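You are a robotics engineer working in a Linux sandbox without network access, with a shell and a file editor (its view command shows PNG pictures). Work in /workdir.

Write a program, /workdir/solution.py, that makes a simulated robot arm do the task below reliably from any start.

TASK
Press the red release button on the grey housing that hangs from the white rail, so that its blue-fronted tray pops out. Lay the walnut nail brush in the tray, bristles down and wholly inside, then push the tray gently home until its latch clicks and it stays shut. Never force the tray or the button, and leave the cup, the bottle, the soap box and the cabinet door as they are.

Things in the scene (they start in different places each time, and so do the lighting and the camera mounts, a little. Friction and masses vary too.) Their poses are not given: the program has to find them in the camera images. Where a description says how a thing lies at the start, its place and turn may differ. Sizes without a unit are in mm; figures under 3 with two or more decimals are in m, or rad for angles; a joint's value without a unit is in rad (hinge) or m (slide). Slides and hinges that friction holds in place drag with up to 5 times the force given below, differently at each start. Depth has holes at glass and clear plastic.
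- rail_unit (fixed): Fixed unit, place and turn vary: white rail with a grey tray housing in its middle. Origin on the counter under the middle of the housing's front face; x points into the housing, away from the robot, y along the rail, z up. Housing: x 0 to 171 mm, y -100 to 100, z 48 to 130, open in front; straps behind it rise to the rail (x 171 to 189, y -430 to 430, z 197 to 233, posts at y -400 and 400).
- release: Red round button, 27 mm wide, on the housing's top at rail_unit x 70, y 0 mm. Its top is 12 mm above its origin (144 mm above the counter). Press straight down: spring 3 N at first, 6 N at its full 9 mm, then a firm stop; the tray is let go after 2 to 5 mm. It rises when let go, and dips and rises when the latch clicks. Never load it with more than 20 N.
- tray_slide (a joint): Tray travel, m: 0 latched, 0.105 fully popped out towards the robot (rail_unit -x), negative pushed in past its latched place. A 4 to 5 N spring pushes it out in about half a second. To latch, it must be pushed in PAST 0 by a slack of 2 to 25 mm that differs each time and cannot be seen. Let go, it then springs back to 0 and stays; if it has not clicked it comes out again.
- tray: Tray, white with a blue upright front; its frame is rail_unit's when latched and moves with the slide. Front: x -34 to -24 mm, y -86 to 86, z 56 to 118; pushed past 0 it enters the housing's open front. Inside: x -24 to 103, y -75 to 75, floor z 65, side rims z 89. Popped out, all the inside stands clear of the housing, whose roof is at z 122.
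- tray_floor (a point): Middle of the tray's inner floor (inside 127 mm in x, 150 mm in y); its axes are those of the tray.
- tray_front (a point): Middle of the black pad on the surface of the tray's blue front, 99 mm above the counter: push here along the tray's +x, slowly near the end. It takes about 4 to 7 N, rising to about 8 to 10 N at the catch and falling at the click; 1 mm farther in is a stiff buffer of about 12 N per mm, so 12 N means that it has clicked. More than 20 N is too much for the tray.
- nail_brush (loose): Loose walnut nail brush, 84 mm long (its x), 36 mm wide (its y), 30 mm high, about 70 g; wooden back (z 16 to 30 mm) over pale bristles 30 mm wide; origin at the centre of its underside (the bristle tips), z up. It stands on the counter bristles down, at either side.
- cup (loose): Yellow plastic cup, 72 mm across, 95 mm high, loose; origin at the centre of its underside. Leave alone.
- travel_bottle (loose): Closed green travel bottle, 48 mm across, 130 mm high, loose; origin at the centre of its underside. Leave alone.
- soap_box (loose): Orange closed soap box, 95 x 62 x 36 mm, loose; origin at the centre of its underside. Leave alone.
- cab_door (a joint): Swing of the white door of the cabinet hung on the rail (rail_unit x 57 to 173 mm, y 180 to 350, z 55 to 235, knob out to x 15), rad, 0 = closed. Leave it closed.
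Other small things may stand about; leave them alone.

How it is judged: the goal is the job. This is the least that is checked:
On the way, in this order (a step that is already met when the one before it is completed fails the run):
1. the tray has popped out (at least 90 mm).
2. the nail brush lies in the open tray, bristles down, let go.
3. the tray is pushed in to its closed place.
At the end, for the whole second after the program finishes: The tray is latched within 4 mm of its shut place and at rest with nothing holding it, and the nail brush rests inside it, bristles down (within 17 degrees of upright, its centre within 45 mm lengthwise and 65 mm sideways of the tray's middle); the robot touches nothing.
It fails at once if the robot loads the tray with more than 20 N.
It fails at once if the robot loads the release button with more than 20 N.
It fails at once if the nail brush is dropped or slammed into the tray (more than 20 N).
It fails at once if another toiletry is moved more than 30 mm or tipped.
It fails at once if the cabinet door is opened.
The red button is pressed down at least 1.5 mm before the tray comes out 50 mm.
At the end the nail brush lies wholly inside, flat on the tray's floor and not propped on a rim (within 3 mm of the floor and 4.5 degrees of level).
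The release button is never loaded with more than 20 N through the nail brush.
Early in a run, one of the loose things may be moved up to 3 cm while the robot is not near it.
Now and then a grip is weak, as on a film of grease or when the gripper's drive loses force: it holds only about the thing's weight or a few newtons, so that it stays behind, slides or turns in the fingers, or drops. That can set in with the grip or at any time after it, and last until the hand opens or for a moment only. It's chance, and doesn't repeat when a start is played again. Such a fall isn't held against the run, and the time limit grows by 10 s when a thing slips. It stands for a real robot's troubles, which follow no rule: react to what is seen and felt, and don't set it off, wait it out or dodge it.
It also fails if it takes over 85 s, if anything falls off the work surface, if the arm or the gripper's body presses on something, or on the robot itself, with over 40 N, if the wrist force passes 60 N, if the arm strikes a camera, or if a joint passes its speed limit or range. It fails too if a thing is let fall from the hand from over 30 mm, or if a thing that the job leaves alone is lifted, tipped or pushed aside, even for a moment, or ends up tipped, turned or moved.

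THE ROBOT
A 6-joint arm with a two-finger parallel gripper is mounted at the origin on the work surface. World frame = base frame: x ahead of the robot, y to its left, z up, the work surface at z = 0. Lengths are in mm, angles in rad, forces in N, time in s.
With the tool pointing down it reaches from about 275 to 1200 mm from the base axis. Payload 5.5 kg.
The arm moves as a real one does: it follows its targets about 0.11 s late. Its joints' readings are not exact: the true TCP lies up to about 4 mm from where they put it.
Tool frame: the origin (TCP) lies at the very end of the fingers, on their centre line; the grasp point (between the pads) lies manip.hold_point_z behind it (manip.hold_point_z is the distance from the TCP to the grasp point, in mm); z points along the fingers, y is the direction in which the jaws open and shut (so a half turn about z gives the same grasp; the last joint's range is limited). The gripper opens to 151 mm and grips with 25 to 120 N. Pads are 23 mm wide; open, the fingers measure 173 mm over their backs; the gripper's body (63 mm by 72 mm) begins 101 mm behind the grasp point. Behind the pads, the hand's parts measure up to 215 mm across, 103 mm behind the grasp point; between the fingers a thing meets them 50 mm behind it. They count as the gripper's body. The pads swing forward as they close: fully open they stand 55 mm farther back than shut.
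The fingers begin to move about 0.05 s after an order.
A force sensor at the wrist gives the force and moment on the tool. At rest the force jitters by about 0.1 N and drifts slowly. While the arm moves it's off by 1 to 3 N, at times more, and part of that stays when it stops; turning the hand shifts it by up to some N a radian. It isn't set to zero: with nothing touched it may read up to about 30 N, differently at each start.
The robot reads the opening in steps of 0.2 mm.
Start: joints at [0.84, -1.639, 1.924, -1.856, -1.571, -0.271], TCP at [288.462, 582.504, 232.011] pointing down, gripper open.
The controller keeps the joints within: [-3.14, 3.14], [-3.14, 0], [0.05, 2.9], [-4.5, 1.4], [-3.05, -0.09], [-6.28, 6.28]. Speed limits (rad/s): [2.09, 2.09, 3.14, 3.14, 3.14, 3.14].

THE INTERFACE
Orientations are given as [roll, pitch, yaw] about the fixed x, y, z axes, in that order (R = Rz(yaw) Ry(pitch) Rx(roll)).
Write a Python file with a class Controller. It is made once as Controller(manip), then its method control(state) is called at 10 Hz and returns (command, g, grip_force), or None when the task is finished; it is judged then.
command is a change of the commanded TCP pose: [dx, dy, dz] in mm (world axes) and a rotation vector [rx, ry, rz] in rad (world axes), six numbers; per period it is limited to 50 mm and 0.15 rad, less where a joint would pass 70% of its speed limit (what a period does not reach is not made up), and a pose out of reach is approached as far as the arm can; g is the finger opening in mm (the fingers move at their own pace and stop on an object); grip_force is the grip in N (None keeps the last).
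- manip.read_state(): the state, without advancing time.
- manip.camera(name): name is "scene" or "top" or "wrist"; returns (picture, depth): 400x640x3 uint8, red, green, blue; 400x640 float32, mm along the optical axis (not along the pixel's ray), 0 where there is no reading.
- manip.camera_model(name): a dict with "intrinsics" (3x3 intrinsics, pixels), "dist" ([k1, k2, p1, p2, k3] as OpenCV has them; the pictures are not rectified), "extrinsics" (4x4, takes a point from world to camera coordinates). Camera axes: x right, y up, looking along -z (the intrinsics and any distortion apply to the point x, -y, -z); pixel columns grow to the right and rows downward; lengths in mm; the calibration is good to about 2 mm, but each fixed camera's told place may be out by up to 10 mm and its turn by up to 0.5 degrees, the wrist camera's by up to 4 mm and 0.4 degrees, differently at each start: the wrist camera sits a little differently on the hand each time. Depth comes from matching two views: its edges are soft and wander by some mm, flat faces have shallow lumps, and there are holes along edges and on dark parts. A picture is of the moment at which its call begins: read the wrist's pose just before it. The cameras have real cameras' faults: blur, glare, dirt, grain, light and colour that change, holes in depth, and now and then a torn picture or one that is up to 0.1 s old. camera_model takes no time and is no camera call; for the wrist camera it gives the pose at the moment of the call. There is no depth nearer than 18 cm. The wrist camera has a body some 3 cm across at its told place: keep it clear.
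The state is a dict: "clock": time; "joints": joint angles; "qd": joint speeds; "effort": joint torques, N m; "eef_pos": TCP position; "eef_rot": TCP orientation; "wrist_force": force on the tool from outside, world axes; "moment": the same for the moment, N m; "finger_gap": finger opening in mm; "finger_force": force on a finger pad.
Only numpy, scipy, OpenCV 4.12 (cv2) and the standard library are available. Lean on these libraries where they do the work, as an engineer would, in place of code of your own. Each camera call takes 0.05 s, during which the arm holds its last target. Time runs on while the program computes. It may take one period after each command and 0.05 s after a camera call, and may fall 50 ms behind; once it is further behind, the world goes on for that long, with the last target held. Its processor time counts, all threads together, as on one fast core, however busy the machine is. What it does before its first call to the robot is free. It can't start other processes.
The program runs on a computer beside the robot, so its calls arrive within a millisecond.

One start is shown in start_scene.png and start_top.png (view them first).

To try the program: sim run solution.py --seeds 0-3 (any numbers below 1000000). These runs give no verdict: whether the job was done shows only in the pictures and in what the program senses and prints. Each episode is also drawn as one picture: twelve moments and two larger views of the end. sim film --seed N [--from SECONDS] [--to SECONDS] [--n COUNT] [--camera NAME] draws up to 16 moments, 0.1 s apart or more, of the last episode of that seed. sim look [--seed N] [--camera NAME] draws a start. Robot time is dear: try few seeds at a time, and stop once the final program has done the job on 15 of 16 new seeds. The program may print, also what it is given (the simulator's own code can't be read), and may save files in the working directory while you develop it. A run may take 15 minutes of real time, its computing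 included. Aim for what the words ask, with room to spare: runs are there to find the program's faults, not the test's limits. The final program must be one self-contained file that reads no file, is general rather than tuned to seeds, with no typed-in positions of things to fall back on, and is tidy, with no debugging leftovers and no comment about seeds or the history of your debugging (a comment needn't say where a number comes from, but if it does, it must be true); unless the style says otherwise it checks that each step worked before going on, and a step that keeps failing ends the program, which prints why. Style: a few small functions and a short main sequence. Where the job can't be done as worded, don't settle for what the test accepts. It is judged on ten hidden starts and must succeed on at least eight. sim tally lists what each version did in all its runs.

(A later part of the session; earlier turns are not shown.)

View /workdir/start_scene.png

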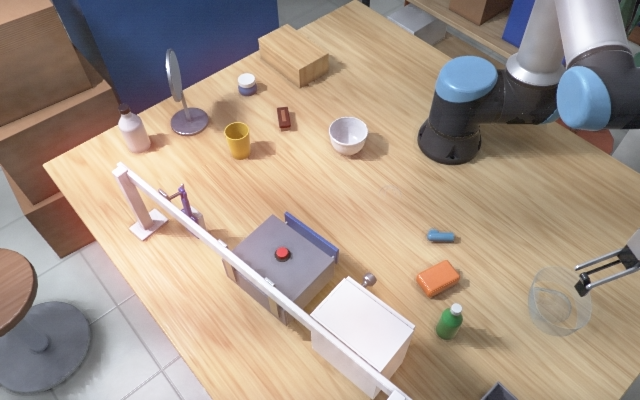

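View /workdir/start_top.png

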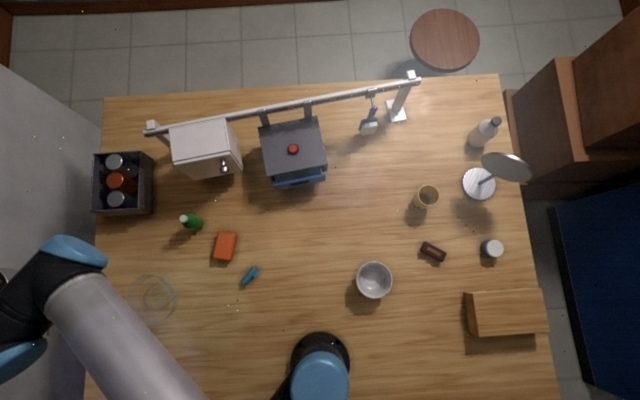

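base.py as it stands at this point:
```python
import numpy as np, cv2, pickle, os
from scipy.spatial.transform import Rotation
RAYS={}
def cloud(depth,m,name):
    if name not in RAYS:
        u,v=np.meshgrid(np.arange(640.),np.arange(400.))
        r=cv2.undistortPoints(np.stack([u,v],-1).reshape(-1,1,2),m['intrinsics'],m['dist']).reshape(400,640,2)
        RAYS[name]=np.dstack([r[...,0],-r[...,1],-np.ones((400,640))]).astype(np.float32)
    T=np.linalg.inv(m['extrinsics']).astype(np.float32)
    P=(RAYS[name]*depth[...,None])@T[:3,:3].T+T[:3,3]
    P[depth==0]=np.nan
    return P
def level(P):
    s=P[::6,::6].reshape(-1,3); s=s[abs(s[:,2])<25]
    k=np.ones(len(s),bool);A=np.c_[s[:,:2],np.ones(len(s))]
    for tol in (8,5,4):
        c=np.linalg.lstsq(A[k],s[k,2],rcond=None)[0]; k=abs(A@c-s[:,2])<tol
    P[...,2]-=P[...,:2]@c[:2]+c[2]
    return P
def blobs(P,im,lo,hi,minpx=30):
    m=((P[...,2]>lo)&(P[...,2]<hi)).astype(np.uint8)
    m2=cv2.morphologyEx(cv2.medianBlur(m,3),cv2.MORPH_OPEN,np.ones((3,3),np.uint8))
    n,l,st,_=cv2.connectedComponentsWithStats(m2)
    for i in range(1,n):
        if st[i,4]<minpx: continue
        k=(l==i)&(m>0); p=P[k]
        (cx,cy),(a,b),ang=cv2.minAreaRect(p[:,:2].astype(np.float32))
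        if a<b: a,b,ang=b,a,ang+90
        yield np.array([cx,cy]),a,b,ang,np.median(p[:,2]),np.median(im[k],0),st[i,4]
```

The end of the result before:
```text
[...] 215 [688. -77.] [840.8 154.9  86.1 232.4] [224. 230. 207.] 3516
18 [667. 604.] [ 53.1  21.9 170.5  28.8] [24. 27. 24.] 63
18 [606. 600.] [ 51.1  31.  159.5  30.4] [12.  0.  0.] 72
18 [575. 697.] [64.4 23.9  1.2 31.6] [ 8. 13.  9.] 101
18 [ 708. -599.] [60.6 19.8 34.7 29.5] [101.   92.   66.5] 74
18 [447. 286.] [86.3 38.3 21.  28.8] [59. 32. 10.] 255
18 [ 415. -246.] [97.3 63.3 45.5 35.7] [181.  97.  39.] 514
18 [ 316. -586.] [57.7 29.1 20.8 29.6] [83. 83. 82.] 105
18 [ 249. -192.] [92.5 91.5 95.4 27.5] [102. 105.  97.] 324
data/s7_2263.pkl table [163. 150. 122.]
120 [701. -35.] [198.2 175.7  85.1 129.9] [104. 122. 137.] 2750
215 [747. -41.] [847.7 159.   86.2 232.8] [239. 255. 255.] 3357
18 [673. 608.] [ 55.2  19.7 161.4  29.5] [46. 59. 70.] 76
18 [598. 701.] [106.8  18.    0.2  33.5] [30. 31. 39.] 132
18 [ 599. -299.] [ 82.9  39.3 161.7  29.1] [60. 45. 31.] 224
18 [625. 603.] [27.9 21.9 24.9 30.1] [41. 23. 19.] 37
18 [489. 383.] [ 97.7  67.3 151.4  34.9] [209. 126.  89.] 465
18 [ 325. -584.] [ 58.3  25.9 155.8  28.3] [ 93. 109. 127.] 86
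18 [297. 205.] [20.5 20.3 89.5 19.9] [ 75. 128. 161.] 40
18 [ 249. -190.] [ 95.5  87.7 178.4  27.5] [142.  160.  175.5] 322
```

```bash
cd /workdir; mkdir -p ex; cat base.py > exp1.py; cat >> exp1.py <<'E'
def down(yaw,tilt=0): return Rotation.from_euler('z',yaw)*Rotation.from_euler('y',-tilt)*Rotation.from_euler('x',np.pi)
class Controller:
    def __init__(s,m):
        s.m=m; st=m.read_state(); s.p=st['eef_pos'].copy(); s.r=Rotation.from_euler('xyz',st['eef_rot']); s.g=151
        s.log=[]; s.shots={}; s.tag=''; s.gen=s.job()
    def control(s,st):
        s.log.append((s.tag,s.p.copy(),st))
        try: return next(s.gen)
        except StopIteration:
            pickle.dump((s.log,s.shots),open('/workdir/ex/e1_%d.pkl'%os.getpid(),'wb')); return None
    def step(s,p,r):
        c=np.r_[p-s.p,(r*s.r.inv()).as_rotvec()]; s.p,s.r=np.array(p,float),r
        yield c,s.g,25
    def wait(s,t):
        for _ in range(round(t*10)): yield from s.step(s.p,s.r)
    def move(s,p,r=None,v=300):
        r=s.r if r is None else r; p0,r0=s.p,s.r; w=(r*r0.inv()).as_rotvec()
        n=int(max(np.linalg.norm(p-p0)/v,np.linalg.norm(w)/.8)*10)+3
        for i in range(1,n+1):
            u=.5-.5*np.cos(np.pi*i/n); yield from s.step(p0+u*(p-p0),Rotation.from_rotvec(u*w)*r0)
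        yield from s.wait(.4)
    def shot(s,key,n='wrist'):
        m=s.m.camera_model(n); st=s.m.read_state(); im,d=s.m.camera(n); s.shots[key]=(im,d,m,st,n)
        return im,cloud(d,m,n)
    def F(s): return s.m.read_state()['wrist_force']
    def job(s):
        im,P=s.shot('top','top'); P=level(P)
        h=[b for b in blobs(P,im,120,150,1500) if 140<b[2] and b[1]<260][0]
        rail=[b for b in blobs(P,im,215,245,1500) if b[1]>700][0]
        br=[b for b in blobs(P,im,18,45) if 60<b[1]<92 and 30<b[2]<45][0]
        yaw=np.radians((rail[3])%180-90); ex=np.array([np.cos(yaw),np.sin(yaw),0]); ez=np.array([0,0,1.])
        o=np.r_[h[0],0]-85.5*ex
        yield from s.move(s.p+70*ez)
        yield from s.move(o+20*ex+280*ez,down(yaw)); s.shot('open')
        s.g=0; s.tag='close'; yield from s.wait(2); im,P=s.shot('shut')
        k=(np.linalg.norm(P[...,:2]-(o+70*ex)[:2],axis=2)<40)&(P[...,2]<165)
        z=np.median(P[k][:,2]); b=P[k&(P[...,2]>z+9)].mean(0); print('top-based',o+70*ex,'wrist',b,z)
        o=np.r_[b[:2],0]-70*ex
        s.tag='tobutton'; yield from s.move(o+70*ex+154*ez); s.shot('above'); f0=s.F()
        s.tag='press'
        for i in range(60):
            yield from s.step(s.p-.5*ez,s.r)
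            if (s.F()-f0)[2]>8.5: break
        yield from s.wait(.5); s.shot('pressed'); s.shot('pressed_s','scene'); s.tag='up'
        yield from s.move(s.p+30*ez)
        yield from s.move(o-90*ex+230*ez); s.shot('tray')
        s.tag='topush'
        yield from s.move(o-175*ex+200*ez,down(yaw,.45)); yield from s.move(o-175*ex+95*ez); s.shot('prepush');s.shot('prepush_s','scene'); f0=s.F()
        s.tag='fast'
        for i in range(42):
            yield from s.step(s.p+3*ex,s.r)
            if (f0-s.F())@ex>12: break
        s.shot('mid'); s.tag='slow'
        for i in range(200):
            yield from s.step(s.p+.3*ex,s.r)
            if (f0-s.F())@ex>12: break
        s.tag='hold'; yield from s.wait(.5); s.shot('in_s','scene'); s.tag='back'
        for i in range(25): yield from s.step(s.p-2*ex,s.r)
        s.tag='rest'; yield from s.move(s.p+150*ez); s.ex=ex; s.shots['ex']=(ex,o)
        s.g=60
        yield from s.move(np.r_[br[0],230],down(np.radians((br[3]+90)%180-90))); 
        yield from s.move(np.r_[br[0],170]); s.shot('brush')
        yield from s.move(np.r_[br[0],230])
        for y in (np.arctan2(570,990-500),np.arctan2(570,990-500)-np.pi/2):
            yield from s.move(np.array([650,300,450.]),down(y))
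            for g in (60,105,0):
                s.g=g; yield from s.wait(1.2); s.shot('hand%d_%d'%(g,y>0),'scene'); s.shot('handw%d'%g)
E
sim run exp1.py --seeds 1; ls ex pics
```

```text
seed 1: ran (48.05 s, 0.05 s of it while the program computed)
  peaks (forces smoothed over 0.04 s; joint_speed as a share of its limit): {'wrist_N': 23.98, 'joint_speed': 0.7}
  printed:
    top-based [597.46469979  80.04248764   0.        ] wrist [593.63855   67.378296 143.80194 ] 130.48601
seed 1 drawn, picture: /workdir/pics/film_9_1.png
1 run
ex:
e1_3192.pkl

pics:
film_9_1.png
```

View /workdir/pics/film_9_1.png

```bash
cd /workdir; cat > t2.py <<'E'
from base import *
import glob
log,shots=pickle.load(open(glob.glob('ex/e1*')[0],'rb'))
ex,o=shots.pop('ex'); ey=np.cross([0,0,1],ex); R=np.array([ex,ey,[0,0,1]])
for t,c,st in log:
    if t in('close',) : print(t,round(st['clock'],2),st['finger_gap'],st['finger_force'],(R@st['wrist_force']).round(1))
    elif t not in('','rest'): print(t,round(st['clock'],2),(R@(c-o)).round(2),(R@(st['eef_pos']-o)).round(2),(R@st['wrist_force']).round(2))
ks=['open','shut','above','tray','prepush','mid','brush','handw60']
ims=[]
for k in ks:
    im,d,m,st,n=shots[k]; P=cloud(d,m,n)
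    h=cv2.applyColorMap(np.clip(np.nan_to_num(P[...,2]+10)*(255/200),0,255).astype(np.uint8),cv2.COLORMAP_TURBO);h[d==0]=0
    ims.append(np.hstack([im[...,::-1],h]))
cv2.imwrite('a.png',np.vstack(ims[:4]));cv2.imwrite('b.png',np.vstack(ims[4:]))
E
python3 t2.py
```

View /workdir/a.png

View /workdir/b.png

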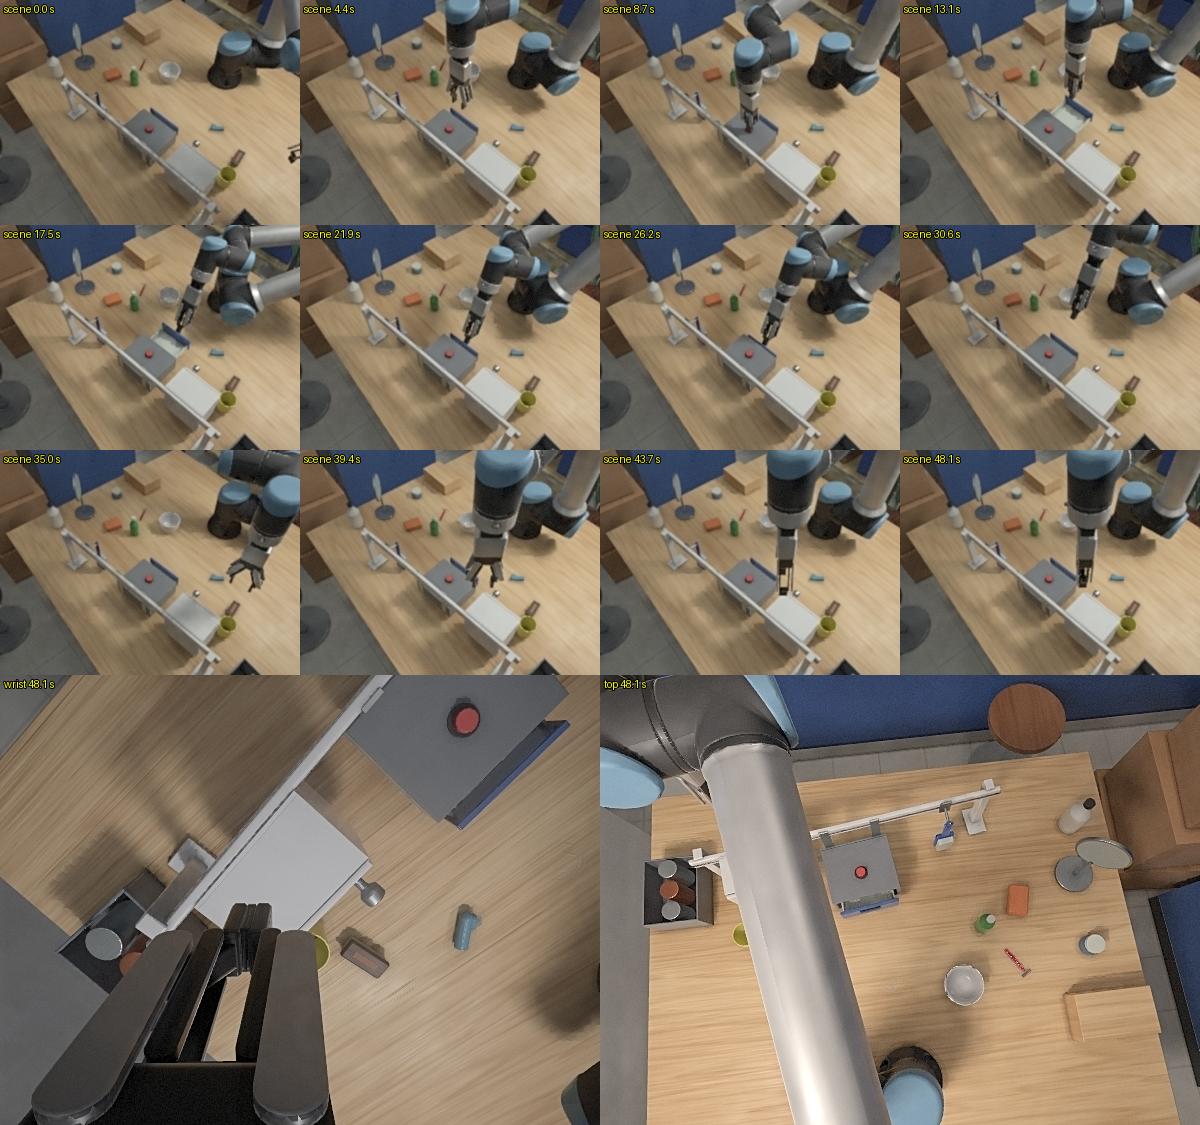

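```text
close 3.75 146.268 0.0 [-1.8 -4.  -1.9]
close 3.85 134.31799999999998 0.0 [-2.  -3.8 -1.8]
close 3.95 118.783 0.0 [-2.  -4.  -1.8]
close 4.05 99.902 0.0 [-2.2 -3.8 -1.9]
close 4.15 80.543 0.0 [-1.9 -3.9 -2.2]
close 4.25 64.53 0.0 [-2.1 -4.  -2.1]
close 4.35 48.517 0.0 [-2.3 -3.7 -1.8]
close 4.45 32.504 0.0 [-2.2 -3.9 -1.9]
close 4.55 16.491000000000003 0.0 [-2.1 -3.8 -1.9]
close 4.65 0.9560000000000001 0.0 [-2.1 -4.1 -1.8]
close 4.75 0.0 0.0 [-2.  -3.7 -1.8]
close 4.85 0.0 0.0 [-1.9 -3.8 -2. ]
close 4.95 0.0 0.0 [-2.  -4.  -1.8]
close 5.05 -0.0 0.0 [-2.1 -3.8 -1.9]
close 5.15 0.0 0.0 [-2.1 -3.9 -1.7]
close 5.25 0.0 0.0 [-2.3 -3.9 -2. ]
close 5.35 0.0 0.0 [-2.1 -3.9 -2. ]
close 5.45 0.0 0.0 [-2.2 -3.9 -2. ]
close 5.55 0.0 0.0 [-2.2 -3.8 -1.8]
close 5.65 0.0 0.0 [-2.2 -3.8 -1.9]
tobutton 5.8 [ 27.73  11.42 273.76] [ 26.11  11.87 279.15] [-2.18 -3.98 -0.85]
tobutton 5.9 [ 33.9    9.75 256.28] [ 28.79  11.17 272.55] [-2.98 -3.49  0.17]
tobutton 6.0 [ 42.82   7.35 231.02] [ 34.67   9.54 256.45] [-3.51 -4.95  0.4 ]
tobutton 6.1 [ 52.71   4.67 202.98] [ 43.06   7.24 232.67] [-2.42 -3.67 -0.87]
tobutton 6.2 [ 61.63   2.26 177.72] [ 52.25   4.8  205.74] [-2.29 -3.2  -1.63]
tobutton 6.3 [ 67.8    0.6  160.24] [ 60.49   2.5  181.02] [-1.2  -4.47 -3.67]
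tobutton 6.4 [ 70.  -0. 154.] [ 66.22   0.97 163.47] [-1.31 -3.54 -3.4 ]
tobutton 6.5 [ 70.  -0. 154.] [ 68.86   0.31 155.6 ] [-1.36 -4.72 -3.26]
tobutton 6.6 [ 70.  -0. 154.] [6.9690e+01 7.0000e-02 1.5403e+02] [-1.57 -4.01 -2.09]
tobutton 6.7 [ 70.  -0. 154.] [6.9920e+01 2.0000e-02 1.5396e+02] [-1.91 -4.21 -1.69]
tobutton 6.8 [ 70.  -0. 154.] [ 6.9980e+01 -1.0000e-02  1.5397e+02] [-1.88 -4.01 -1.93]
press 6.95 [ 70.   -0.  153.5] [ 7.0000e+01 -1.0000e-02  1.5393e+02] [-1.81 -3.93 -1.68]
press 7.05 [ 70.  -0. 153.] [ 7.0000e+01 -3.0000e-02  1.5353e+02] [-1.6  -4.34 -1.95]
press 7.15 [ 70.   -0.  152.5] [6.9980e+01 1.0000e-02 1.5303e+02] [-1.9  -4.08 -1.54]
press 7.25 [ 70.  -0. 152.] [ 6.9980e+01 -2.0000e-02  1.5252e+02] [-2.15 -4.26 -1.73]
press 7.35 [ 70.   -0.  151.5] [ 6.9980e+01 -3.0000e-02  1.5203e+02] [-2.3  -4.48 -1.65]
press 7.45 [ 70.  -0. 151.] [ 70.    -0.   151.54] [-1.9  -4.27 -1.58]
press 7.55 [ 70.   -0.  150.5] [ 70.     0.   151.04] [-2.16 -4.31 -1.75]
press 7.65 [ 70.  -0. 150.] [ 70.03  -0.   150.57] [-1.95 -4.37 -1.67]
press 7.75 [ 70.   -0.  149.5] [7.0000e+01 1.0000e-02 1.5007e+02] [-1.96 -4.6  -1.35]
press 7.85 [ 70.  -0. 149.] [ 7.0010e+01 -1.0000e-02  1.4957e+02] [-2.05 -4.01 -1.59]
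press 7.95 [ 70.   -0.  148.5] [ 7.0000e+01 -1.0000e-02  1.4904e+02] [-1.72 -4.36 -1.6 ]
press 8.05 [ 70.  -0. 148.] [ 7.0020e+01 -2.0000e-02  1.4856e+02] [-1.91 -4.   -1.7 ]
press 8.15 [ 70.   -0.  147.5] [ 7.0010e+01 -1.0000e-02  1.4805e+02] [-1.81 -4.25 -1.43]
press 8.25 [ 70.  -0. 147.] [ 70.03  -0.   147.58] [-2.   -4.22 -1.76]
press 8.35 [ 70.   -0.  146.5] [6.9980e+01 3.0000e-02 1.4702e+02] [-2.01 -4.3  -1.62]
press 8.45 [ 70.  -0. 146.] [ 7.0000e+01 -1.0000e-02  1.4655e+02] [-1.76 -4.09 -1.86]
press 8.55 [ 70.   -0.  145.5] [7.0020e+01 1.0000e-02 1.4606e+02] [-1.94 -4.01 -1.52]
press 8.65 [ 70.  -0. 145.] [ 6.9990e+01 -1.0000e-02  1.4554e+02] [-2.06 -4.11 -1.77]
press 8.75 [ 70.   -0.  144.5] [ 7.0000e+01 -1.0000e-02  1.4506e+02] [-1.84 -4.2  -1.57]
press 8.85 [ 70.  -0. 144.] [6.9980e+01 3.0000e-02 1.4451e+02] [-1.93 -4.15 -1.65]
press 8.95 [ 70.   -0.  143.5] [ 6.9970e+01 -2.0000e-02  1.4404e+02] [-2.02 -4.12 -1.8 ]
press 9.05 [ 70.  -0. 143.] [ 7.002e+01 -6.000e-02  1.436e+02] [-3.53 -4.03  1.29]
press 9.15 [ 70.   -0.  142.5] [ 7.0010e+01 -4.0000e-02  1.4316e+02] [-3.57 -3.96  1.61]
press 9.25 [ 70.  -0. 142.] [ 7.0030e+01 -2.0000e-02  1.4267e+02] [-3.52 -3.78  1.61]
press 9.35 [ 70.   -0.  141.5] [ 7.0050e+01 -5.0000e-02  1.4221e+02] [-3.67 -3.99  1.21]
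press 9.45 [ 70.  -0. 141.] [ 7.0060e+01 -3.0000e-02  1.4168e+02] [-3.15 -3.98  0.49]
press 9.55 [ 70.   -0.  140.5] [ 7.0050e+01 -1.0000e-02  1.4113e+02] [-1.99 -3.89 -0.88]
press 9.65 [ 70.  -0. 140.] [ 7.0030e+01 -2.0000e-02  1.4059e+02] [-1.81 -4.3  -1.6 ]
press 9.75 [ 70.   -0.  139.5] [ 7.0020e+01 -3.0000e-02  1.4017e+02] [-3.95 -3.81  2.4 ]
press 9.85 [ 70.  -0. 139.] [ 7.0050e+01 -6.0000e-02  1.3973e+02] [-4.36 -3.77  2.38]
press 9.95 [ 70.   -0.  138.5] [ 7.0060e+01 -3.0000e-02  1.3923e+02] [-4.47 -3.8   2.18]
press 10.05 [ 70.  -0. 138.] [ 7.0060e+01 -5.0000e-02  1.3874e+02] [-4.19 -3.63  2.68]
press 10.15 [ 70.   -0.  137.5] [ 7.0030e+01 -2.0000e-02  1.3821e+02] [-4.27 -3.83  2.76]
press 10.25 [ 70.  -0. 137.] [ 7.0040e+01 -5.0000e-02  1.3775e+02] [-4.34 -3.96  2.74]
press 10.35 [ 70.   -0.  136.5] [ 7.0050e+01 -5.0000e-02  1.3727e+02] [-4.61 -3.98  2.99]
press 10.45 [ 70.  -0. 136.] [ 7.0040e+01 -3.0000e-02  1.3674e+02] [-4.45 -3.6   3.31]
press 10.55 [ 70.   -0.  135.5] [ 7.0060e+01 -3.0000e-02  1.3626e+02] [-4.42 -3.71  3.15]
press 10.65 [ 70.  -0. 135.] [ 7.0040e+01 -6.0000e-02  1.3578e+02] [-4.61 -3.64  3.37]
press 10.75 [ 70.   -0.  134.5] [ 7.0070e+01 -4.0000e-02  1.3529e+02] [-4.62 -3.56  3.44]
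press 10.85 [ 70.  -0. 134.] [ 7.0030e+01 -4.0000e-02  1.3476e+02] [-4.92 -3.41  3.71]
press 10.95 [ 70.   -0.  133.5] [ 7.0090e+01 -1.1000e-01  1.3445e+02] [-9.55 -2.49 12.87]
press 11.05 [ 70.   -0.  133.5] [ 7.0140e+01 -1.2000e-01  1.3438e+02] [-13.3   -1.62  18.69]
press 11.15 [ 70.   -0.  133.5] [ 7.0150e+01 -8.0000e-02  1.3438e+02] [-13.64  -1.69  18.73]
press 11.25 [ 70.   -0.  133.5] [ 7.017e+01 -1.100e-01  1.344e+02] [-13.62  -1.71  18.91]
press 11.35 [ 70.   -0.  133.5] [ 7.0160e+01 -1.0000e-01  1.3438e+02] [-13.47  -1.83  18.67]
press 11.45 [ 70.   -0.  133.5] [ 7.0130e+01 -9.0000e-02  1.3435e+02] [-13.53  -1.76  18.85]
up 11.65 [ 70.    -0.   137.89] [ 7.0010e+01 -4.0000e-02  1.3481e+02] [-4.12 -3.98  2.28]
up 11.75 [ 70.   -0.  148.5] [ 6.9970e+01 -3.0000e-02  1.3892e+02] [-2.5  -4.15  1.09]
up 11.85 [ 70.    -0.   159.11] [ 6.9970e+01 -1.0000e-02  1.4787e+02] [-2.4  -4.24 -1.43]
up 11.95 [ 70.   -0.  163.5] [ 7.0190e+01 -5.0000e-02  1.5735e+02] [-1.6  -4.5  -0.55]
up 12.05 [ 70.   -0.  163.5] [ 7.0280e+01 -9.0000e-02  1.6245e+02] [-1.68 -4.42 -0.99]
up 12.15 [ 70.   -0.  163.5] [ 7.016e+01 -6.000e-02  1.635e+02] [-1.96 -4.18 -1.97]
up 12.25 [ 70.   -0.  163.5] [ 7.0050e+01 -1.0000e-02  1.6354e+02] [-1.74 -4.11 -1.89]
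up 12.35 [ 70.   -0.  163.5] [ 7.0020e+01 -1.0000e-02  1.6353e+02] [-1.81 -4.4  -1.81]
up 12.45 [ 63.91  -0.   166.03] [ 6.8870e+01 -4.0000e-02  1.6388e+02] [-0.89 -4.25 -1.92]
up 12.55 [ 46.57  -0.   173.24] [ 6.2080e+01 -6.0000e-02  1.6658e+02] [ 0.47 -4.21 -1.86]
up 12.65 [ 20.61  -0.   184.03] [ 4.5810e+01 -1.5000e-01  1.7338e+02] [ 0.05 -4.26 -1.7 ]
up 12.75 [-10.    -0.   196.75] [ 21.38  -0.24 183.89] [-1.88 -5.23 -1.27]
up 12.85 [-40.61  -0.   209.47] [ -7.83  -0.33 196.33] [-1.33 -3.92 -1.92]
up 12.95 [-66.57   0.   220.26] [-37.36  -0.39 208.72] [-1.76 -3.93 -0.34]
up 13.05 [-83.91  -0.   227.47] [-62.67  -0.3  219.33] [-3.59 -3.69 -0.69]
up 13.15 [-90.  -0. 230.] [-8.0020e+01 -1.4000e-01  2.2644e+02] [-3.77 -3.48 -0.44]
up 13.25 [-90.  -0. 230.] [-8.7830e+01 -1.0000e-01  2.2951e+02] [-2.31 -3.68 -1.12]
up 13.35 [-90.  -0. 230.] [-8.9620e+01 -6.0000e-02  2.3005e+02] [-1.67 -4.12 -1.74]
up 13.45 [-90.  -0. 230.] [-8.9930e+01 -6.0000e-02  2.3005e+02] [-1.73 -4.5  -1.78]
up 13.55 [-90.  -0. 230.] [-9.0000e+01 -1.0000e-02  2.3002e+02] [-1.59 -4.16 -1.76]
topush 13.7 [-93.24  -0.   228.86] [-9.0470e+01 -8.0000e-02  2.2989e+02] [-0.83 -4.27 -2.08]
topush 13.8 [-102.45    0.    225.61] [-9.4010e+01 -1.5000e-01  2.2871e+02] [ 0.48 -5.03 -1.52]
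topush 13.9 [-116.24   -0.    220.74] [-1.0288e+02 -2.2000e-01  2.2599e+02] [ 0.35 -4.53 -1.29]
topush 14.0 [-132.5    0.   215. ] [-1.1665e+02 -1.4000e-01  2.2191e+02] [-1.23 -4.79 -1.34]
topush 14.1 [-148.76   -0.    209.26] [-1.3310e+02  7.0000e-02  2.1686e+02] [-2.63 -4.17 -1.39]
topush 14.2 [-162.55    0.    204.39] [-148.66    0.33  211.79] [-3.41 -4.39 -1.41]
topush 14.3 [-171.76    0.    201.14] [-160.58    0.26  208.05] [-3.41 -4.41 -2.66]
topush 14.4 [-175.   -0.  200.] [-1.6807e+02 -1.0000e-02  2.0544e+02] [-3.76 -4.02 -2.38]
topush 14.5 [-175.   -0.  200.] [-170.95   -0.41  203.92] [-3.69 -3.58 -3.46]
topush 14.6 [-175.   -0.  200.] [-171.31   -0.56  203.62] [-2.35 -4.05 -2.55]
topush 14.7 [-175.   -0.  200.] [-171.34   -0.3   203.54] [-2.01 -4.06 -2.3 ]
topush 14.8 [-175.   -0.  200.] [-1.7132e+02 -1.5000e-01  2.0350e+02] [-2.38 -4.01 -2.45]
topush 14.9 [-175.     -0.    192.97] [-1.7127e+02 -1.8000e-01  2.0244e+02] [-2.39 -4.24 -1.13]
topush 15.0 [-175.     -0.    173.75] [-171.2    -0.27  195.03] [-2.11 -4.88  0.61]
topush 15.1 [-175.    -0.   147.5] [-171.19   -0.32  177.58] [-3.05 -5.13 -0.35]
topush 15.2 [-175.     -0.    121.25] [-171.26   -0.24  152.99] [-2.97 -4.93 -3.34]
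topush 15.3 [-175.     -0.    102.03] [-1.7133e+02 -4.0000e-02  1.2794e+02] [-2.86 -3.47 -4.11]
topush 15.4 [-175.   -0.   95.] [-1.7145e+02  1.5000e-01  1.0900e+02] [-2.04 -4.28 -4.08]
topush 15.5 [-175.   -0.   95.] [-171.43    0.18  100.4 ] [-2.25 -4.31 -4.01]
topush 15.6 [-175.   -0.   95.] [-1.7135e+02  4.0000e-02  9.8660e+01] [-2.65 -4.39 -2.68]
topush 15.7 [-175.   -0.   95.] [-1.7133e+02 -2.0000e-02  9.8510e+01] [-2.65 -4.5  -2.54]
topush 15.8 [-175.   -0.   95.] [-1.7131e+02 -7.0000e-02  9.8530e+01] [-2.51 -4.25 -2.55]
fast 16.0 [-172.   -0.   95.] [-1.708e+02 -1.700e-01  9.857e+01] [-3.05 -4.66 -2.34]
fast 16.1 [-169.   -0.   95.] [-168.45   -0.24   98.57] [-2.9  -4.56 -2.3 ]
fast 16.2 [-166.   -0.   95.] [-165.59   -0.2    98.55] [-3.17 -3.98 -2.3 ]
fast 16.3 [-163.   -0.   95.] [-1.6261e+02 -1.2000e-01  9.8540e+01] [-2.56 -3.74 -2.41]
fast 16.4 [-160.   -0.   95.] [-1.5959e+02 -7.0000e-02  9.8520e+01] [-2.58 -4.27 -2.36]
fast 16.5 [-157.   -0.   95.] [-1.566e+02 -9.000e-02  9.851e+01] [-2.76 -4.3  -2.53]
fast 16.6 [-154.   -0.   95.] [-1.5359e+02 -6.0000e-02  9.8530e+01] [-2.67 -4.12 -2.53]
fast 16.7 [-151.   -0.   95.] [-1.506e+02 -4.000e-02  9.849e+01] [-2.82 -4.18 -2.39]
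fast 16.8 [-148.   -0.   95.] [-1.4762e+02 -9.0000e-02  9.8510e+01] [-9.77 -4.5  -0.82]
fast 16.9 [-145.   -0.   95.] [-1.4474e+02 -1.3000e-01  9.8500e+01] [-7.07 -4.1  -0.6 ]
fast 17.0 [-142.   -0.   95.] [-141.75   -0.17   98.49] [-7.45 -4.3  -0.23]
fast 17.1 [-139.   -0.   95.] [-138.76   -0.2    98.46] [-7.52 -4.39 -0.74]
fast 17.2 [-136.   -0.   95.] [-135.73   -0.22   98.52] [-7.41 -4.78 -1.16]
fast 17.3 [-133.   -0.   95.] [-132.75   -0.24   98.47] [-7.59 -5.41 -1.01]
fast 17.4 [-130.   -0.   95.] [-129.76   -0.24   98.47] [-7.59 -5.99 -1.07]
fast 17.5 [-127.   -0.   95.] [-126.77   -0.27   98.45] [-7.38 -5.91 -1.25]
fast 17.6 [-124.   -0.   95.] [-123.79   -0.27   98.44] [-7.63 -6.19 -0.81]
fast 17.7 [-121.   -0.   95.] [-120.76   -0.34   98.5 ] [-7.36 -5.98 -1.47]
fast 17.8 [-118.   -0.   95.] [-117.78   -0.33   98.48] [-7.88 -6.6  -1.1 ]
fast 17.9 [-115.   -0.   95.] [-114.8    -0.33   98.42] [-7.43 -6.82 -1.29]
fast 18.0 [-112.   -0.   95.] [-111.79   -0.35   98.44] [-7.78 -7.21 -1.07]
fast 18.1 [-109.   -0.   95.] [-108.79   -0.35   98.43] [-7.28 -7.62 -1.29]
fast 18.2 [-106.   -0.   95.] [-105.79   -0.39   98.47] [-7.49 -7.9  -1.08]
fast 18.3 [-103.   -0.   95.] [-102.8    -0.42   98.44] [-7.56 -7.84 -1.5 ]
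fast 18.4 [-100.   -0.   95.] [-99.81  -0.43  98.43] [-7.42 -8.5  -1.64]
fast 18.5 [-97.  -0.  95.] [-96.82  -0.43  98.42] [-8.22 -8.37 -1.19]
fast 18.6 [-94.  -0.  95.] [-93.83  -0.42  98.4 ] [-8.16 -8.57 -1.64]
fast 18.7 [-91.  -0.  95.] [-90.83  -0.46  98.41] [-7.77 -9.07 -1.47]
fast 18.8 [-88.  -0.  95.] [-87.82  -0.5   98.43] [-7.8  -9.23 -1.78]
fast 18.9 [-85.  -0.  95.] [-84.83  -0.49  98.42] [-8.   -9.73 -1.26]
fast 19.0 [-82.  -0.  95.] [-81.83  -0.51  98.41] [-8.07 -9.47 -1.98]
fast 19.1 [-79.  -0.  95.] [-78.83  -0.53  98.43] [-8.03 -9.46 -1.92]
fast 19.2 [-76.  -0.  95.] [-75.85  -0.55  98.41] [-8.28 -9.96 -1.69]
fast 19.3 [-73.  -0.  95.] [-72.83  -0.57  98.42] [ -8.09 -10.25  -2.23]
fast 19.4 [-70.  -0.  95.] [-69.86  -0.56  98.39] [ -7.8  -10.71  -2.01]
fast 19.5 [-67.  -0.  95.] [-66.83  -0.61  98.43] [ -8.3  -10.26  -1.55]
fast 19.6 [-64.  -0.  95.] [-63.84  -0.6   98.43] [ -8.37 -10.7   -1.55]
fast 19.7 [-61.  -0.  95.] [-60.85  -0.57  98.38] [ -8.76 -11.05  -1.57]
fast 19.8 [-58.  -0.  95.] [-57.86  -0.63  98.39] [ -7.86 -11.42  -1.81]
fast 19.9 [-55.  -0.  95.] [-54.85  -0.6   98.39] [ -8.38 -10.33  -2.  ]
fast 20.0 [-52.  -0.  95.] [-51.87  -0.6   98.36] [ -9.48 -10.44  -1.24]
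fast 20.1 [-49.  -0.  95.] [-48.88  -0.68  98.38] [ -9.48 -10.49  -1.76]
slow 20.25 [-48.7  -0.   95. ] [-45.86  -0.67  98.4 ] [ -8.72 -11.1   -1.33]
slow 20.35 [-48.4  -0.   95. ] [-45.38  -0.63  98.36] [ -8.81 -11.2   -1.56]
slow 20.45 [-48.1  -0.   95. ] [-45.06  -0.65  98.37] [ -8.7  -10.96  -1.81]
slow 20.55 [-47.8  -0.   95. ] [-44.75  -0.64  98.35] [ -8.91 -11.21  -1.58]
slow 20.65 [-47.5  -0.   95. ] [-44.45  -0.64  98.35] [ -8.95 -11.24  -1.61]
slow 20.75 [-47.2  -0.   95. ] [-44.13  -0.64  98.38] [ -9.03 -11.41  -1.49]
slow 20.85 [-46.9  -0.   95. ] [-43.86  -0.66  98.35] [ -9.11 -11.39  -1.48]
slow 20.95 [-46.6  -0.   95. ] [-43.55  -0.62  98.38] [ -9.08 -11.54  -1.59]
slow 21.05 [-46.3  -0.   95. ] [-43.24  -0.68  98.4 ] [ -8.91 -11.37  -1.41]
slow 21.15 [-46.  -0.  95.] [-42.97  -0.66  98.35] [ -8.98 -11.39  -1.76]
slow 21.25 [-45.7  -0.   95. ] [-42.61  -0.65  98.42] [ -8.73 -11.45  -1.6 ]
slow 21.35 [-45.4  -0.   95. ] [-42.33  -0.68  98.42] [ -9.03 -11.19  -1.51]
slow 21.45 [-45.1  -0.   95. ] [-42.06  -0.65  98.37] [ -8.98 -11.33  -1.37]
slow 21.55 [-44.8  -0.   95. ] [-41.77  -0.68  98.36] [ -9.7  -11.04  -0.83]
slow 21.65 [-44.5  -0.   95. ] [-41.49  -0.71  98.35] [-10.62 -11.01  -0.25]
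slow 21.75 [-44.2  -0.   95. ] [-41.16  -0.69  98.39] [-10.65 -11.2   -0.17]
slow 21.85 [-43.9  -0.   95. ] [-40.89  -0.68  98.34] [-10.66 -11.2   -0.05]
slow 21.95 [-43.6  -0.   95. ] [-40.6   -0.68  98.35] [-10.77 -11.2   -0.27]
slow 22.05 [-43.3  -0.   95. ] [-40.28  -0.73  98.38] [-10.8  -11.46  -0.21]
slow 22.15 [-43.  -0.  95.] [-39.99  -0.7   98.35] [-1.108e+01 -1.116e+01 -1.000e-02]
slow 22.25 [-42.7  -0.   95. ] [-39.7   -0.67  98.34] [-10.87 -11.17  -0.03]
slow 22.35 [-42.4  -0.   95. ] [-39.37  -0.68  98.38] [-11.13 -11.39   0.29]
slow 22.45 [-42.1  -0.   95. ] [-39.1   -0.71  98.34] [-11.18 -11.31  -0.06]
slow 22.55 [-41.8  -0.   95. ] [-38.8   -0.68  98.34] [-11.32 -11.25   0.17]
slow 22.65 [-41.5  -0.   95. ] [-38.48  -0.7   98.37] [-11.62 -11.32   0.17]
slow 22.75 [-41.2  -0.   95. ] [-38.19  -0.72  98.35] [-11.36 -11.24   0.25]
slow 22.85 [-40.9  -0.   95. ] [-37.9   -0.7   98.35] [-11.28 -11.39   0.12]
slow 22.95 [-40.6  -0.   95. ] [-37.62  -0.68  98.32] [-11.21 -10.99   0.6 ]
slow 23.05 [-40.3  -0.   95. ] [-37.29  -0.69  98.34] [-11.12 -10.91  -0.08]
slow 23.15 [-40.  -0.  95.] [-37.01  -0.71  98.32] [-10.82 -11.23  -0.1 ]
slow 23.25 [-39.7  -0.   95. ] [-36.69  -0.67  98.34] [-10.04 -11.45  -0.53]
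slow 23.35 [-39.4  -0.   95. ] [-36.36  -0.7   98.36] [ -9.71 -11.43  -0.81]
slow 23.45 [-39.1  -0.   95. ] [-36.04  -0.7   98.41] [ -9.09 -11.2   -1.13]
slow 23.55 [-38.8  -0.   95. ] [-35.74  -0.67  98.36] [ -8.66 -11.24  -1.26]
slow 23.65 [-38.5  -0.   95. ] [-35.42  -0.64  98.38] [ -8.79 -10.53  -1.48]
slow 23.75 [-38.2  -0.   95. ] [-35.13  -0.63  98.36] [ -8.32 -10.44  -1.58]
slow 23.85 [-37.9   0.   95. ] [-34.84  -0.58  98.36] [ -8.19 -10.82  -1.5 ]
slow 23.95 [-37.6   0.   95. ] [-34.54  -0.62  98.36] [ -8.13 -10.2   -1.6 ]
slow 24.05 [-37.3   0.   95. ] [-34.23  -0.61  98.38] [ -8.44 -10.56  -1.72]
slow 24.15 [-37.   0.  95.] [-33.96  -0.58  98.33] [ -8.35 -10.64  -1.71]
slow 24.25 [-36.7   0.   95. ] [-33.65  -0.57  98.34] [ -8.31 -10.61  -1.41]
slow 24.35 [-36.4   0.   95. ] [-33.35  -0.59  98.34] [ -8.48 -10.8   -1.21]
slow 24.45 [-36.1   0.   95. ] [-33.03  -0.6   98.36] [ -8.49 -10.55  -1.47]
slow 24.55 [-35.8   0.   95. ] [-32.73  -0.61  98.37] [ -8.   -10.53  -1.97]
slow 24.65 [-35.5   0.   95. ] [-32.43  -0.57  98.34] [-7.83 -9.53 -1.94]
slow 24.75 [-35.2   0.   95. ] [-32.11  -0.52  98.35] [-7.28 -9.23 -2.13]
slow 24.85 [-34.9   0.   95. ] [-31.8   -0.47  98.34] [-6.75 -9.12 -2.  ]
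slow 24.95 [-34.6   0.   95. ] [-31.52  -0.49  98.36] [-8.11 -9.03 -1.44]
slow 25.05 [-34.3   0.   95. ] [-31.23  -0.46  98.32] [-8.22 -9.12 -1.41]
slow 25.15 [-34.   0.  95.] [-30.94  -0.46  98.33] [-8.03 -9.15 -1.31]
slow 25.25 [-33.7   0.   95. ] [-30.62  -0.46  98.32] [-7.92 -9.04 -1.24]
slow 25.35 [-33.4   0.   95. ] [-30.31  -0.47  98.35] [-8.17 -9.26 -1.38]
slow 25.45 [-33.1   0.   95. ] [-30.    -0.5   98.37] [-8.03 -9.22 -1.33]
slow 25.55 [-32.8   0.   95. ] [-29.72  -0.49  98.34] [-8.06 -9.2  -1.79]
slow 25.65 [-32.5   0.   95. ] [-29.41  -0.5   98.34] [-8.04 -9.04 -1.43]
slow 25.75 [-32.2   0.   95. ] [-29.12  -0.48  98.34] [-7.95 -8.99 -1.47]
slow 25.85 [-31.9   0.   95. ] [-28.82  -0.49  98.35] [-7.66 -8.95 -1.43]
slow 25.95 [-31.6   0.   95. ] [-28.52  -0.48  98.34] [-7.94 -8.89 -1.1 ]
slow 26.05 [-31.3   0.   95. ] [-28.27  -0.49  98.3 ] [-9.4  -9.24 -0.24]
slow 26.15 [-31.   0.  95.] [-28.    -0.52  98.3 ] [-12.02  -8.9    1.05]
slow 26.25 [-30.7   0.   95. ] [-27.75  -0.5   98.26] [-14.13  -8.72   2.64]
slow 26.35 [-30.4   0.   95. ] [-27.44  -0.54  98.32] [-16.5   -8.59   4.57]
hold 26.45 [-30.4   0.   95. ] [-27.24  -0.54  98.29] [-18.51  -8.33   5.79]
hold 26.55 [-30.4   0.   95. ] [-27.2   -0.55  98.28] [-18.88  -8.36   6.15]
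hold 26.65 [-30.4   0.   95. ] [-27.19  -0.54  98.28] [-18.88  -8.31   6.22]
hold 26.75 [-30.4   0.   95. ] [-27.18  -0.53  98.27] [-18.87  -8.3    5.97]
hold 26.85 [-30.4   0.   95. ] [-27.2   -0.56  98.26] [-18.79  -8.2    6.2 ]
back 27.0 [-32.4   0.   95. ] [-27.55  -0.56  98.31] [-14.27  -8.94   3.18]
back 27.1 [-34.4   0.   95. ] [-28.92  -0.48  98.35] [-6.97 -9.21 -2.21]
back 27.2 [-36.4   0.   95. ] [-30.82  -0.44  98.37] [-6.79 -9.11 -1.85]
back 27.3 [-38.4   0.   95. ] [-32.82  -0.44  98.34] [-6.84 -8.8  -2.  ]
back 27.4 [-40.4   0.   95. ] [-34.76  -0.41  98.4 ] [-5.69 -7.92 -2.39]
back 27.5 [-42.4   0.   95. ] [-36.76  -0.38  98.38] [-6.11 -8.21 -2.21]
back 27.6 [-44.4   0.   95. ] [-38.76  -0.36  98.38] [-5.58 -7.95 -2.27]
back 27.7 [-46.4   0.   95. ] [-40.77  -0.37  98.37] [-5.56 -7.99 -2.2 ]
back 27.8 [-48.4   0.   95. ] [-42.76  -0.35  98.38] [-6.   -7.77 -2.35]
back 27.9 [-50.4   0.   95. ] [-4.455e+01 -7.000e-02  9.853e+01] [-2.25 -4.27 -2.63]
back 28.0 [-52.4   0.   95. ] [-4.655e+01 -6.000e-02  9.853e+01] [-2.37 -4.44 -2.16]
back 28.1 [-54.4   0.   95. ] [-4.857e+01 -6.000e-02  9.851e+01] [-1.89 -4.12 -2.12]
back 28.2 [-56.4   0.   95. ] [-5.055e+01 -3.000e-02  9.849e+01] [-2.17 -3.92 -2.49]
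back 28.3 [-58.4   0.   95. ] [-5.257e+01 -7.000e-02  9.851e+01] [-2.09 -4.35 -2.52]
back 28.4 [-60.4   0.   95. ] [-5.453e+01 -5.000e-02  9.855e+01] [-2.15 -4.49 -2.51]
back 28.5 [-62.4   0.   95. ] [-5.657e+01 -6.000e-02  9.851e+01] [-1.91 -4.28 -2.1 ]
back 28.6 [-64.4   0.   95. ] [-5.857e+01 -8.000e-02  9.851e+01] [-2.27 -4.6  -2.2 ]
back 28.7 [-66.4   0.   95. ] [-6.055e+01 -6.000e-02  9.852e+01] [-2.4  -4.43 -2.76]
back 28.8 [-68.4   0.   95. ] [-6.253e+01 -7.000e-02  9.855e+01] [-2.27 -4.07 -2.17]
back 28.9 [-70.4   0.   95. ] [-6.457e+01 -7.000e-02  9.849e+01] [-2.17 -4.07 -2.37]
back 29.0 [-72.4   0.   95. ] [-6.659e+01 -6.000e-02  9.847e+01] [-1.94 -4.   -2.  ]
back 29.1 [-74.4   0.   95. ] [-6.856e+01 -6.000e-02  9.852e+01] [-2.17 -4.06 -2.75]
back 29.2 [-76.4   0.   95. ] [-70.54  -0.1   98.55] [-2.39 -4.21 -2.29]
back 29.3 [-78.4   0.   95. ] [-7.256e+01 -7.000e-02  9.850e+01] [-2.66 -4.2  -2.51]
back 29.4 [-80.4   0.   95. ] [-7.456e+01 -7.000e-02  9.853e+01] [-2.48 -3.84 -2.57]
```

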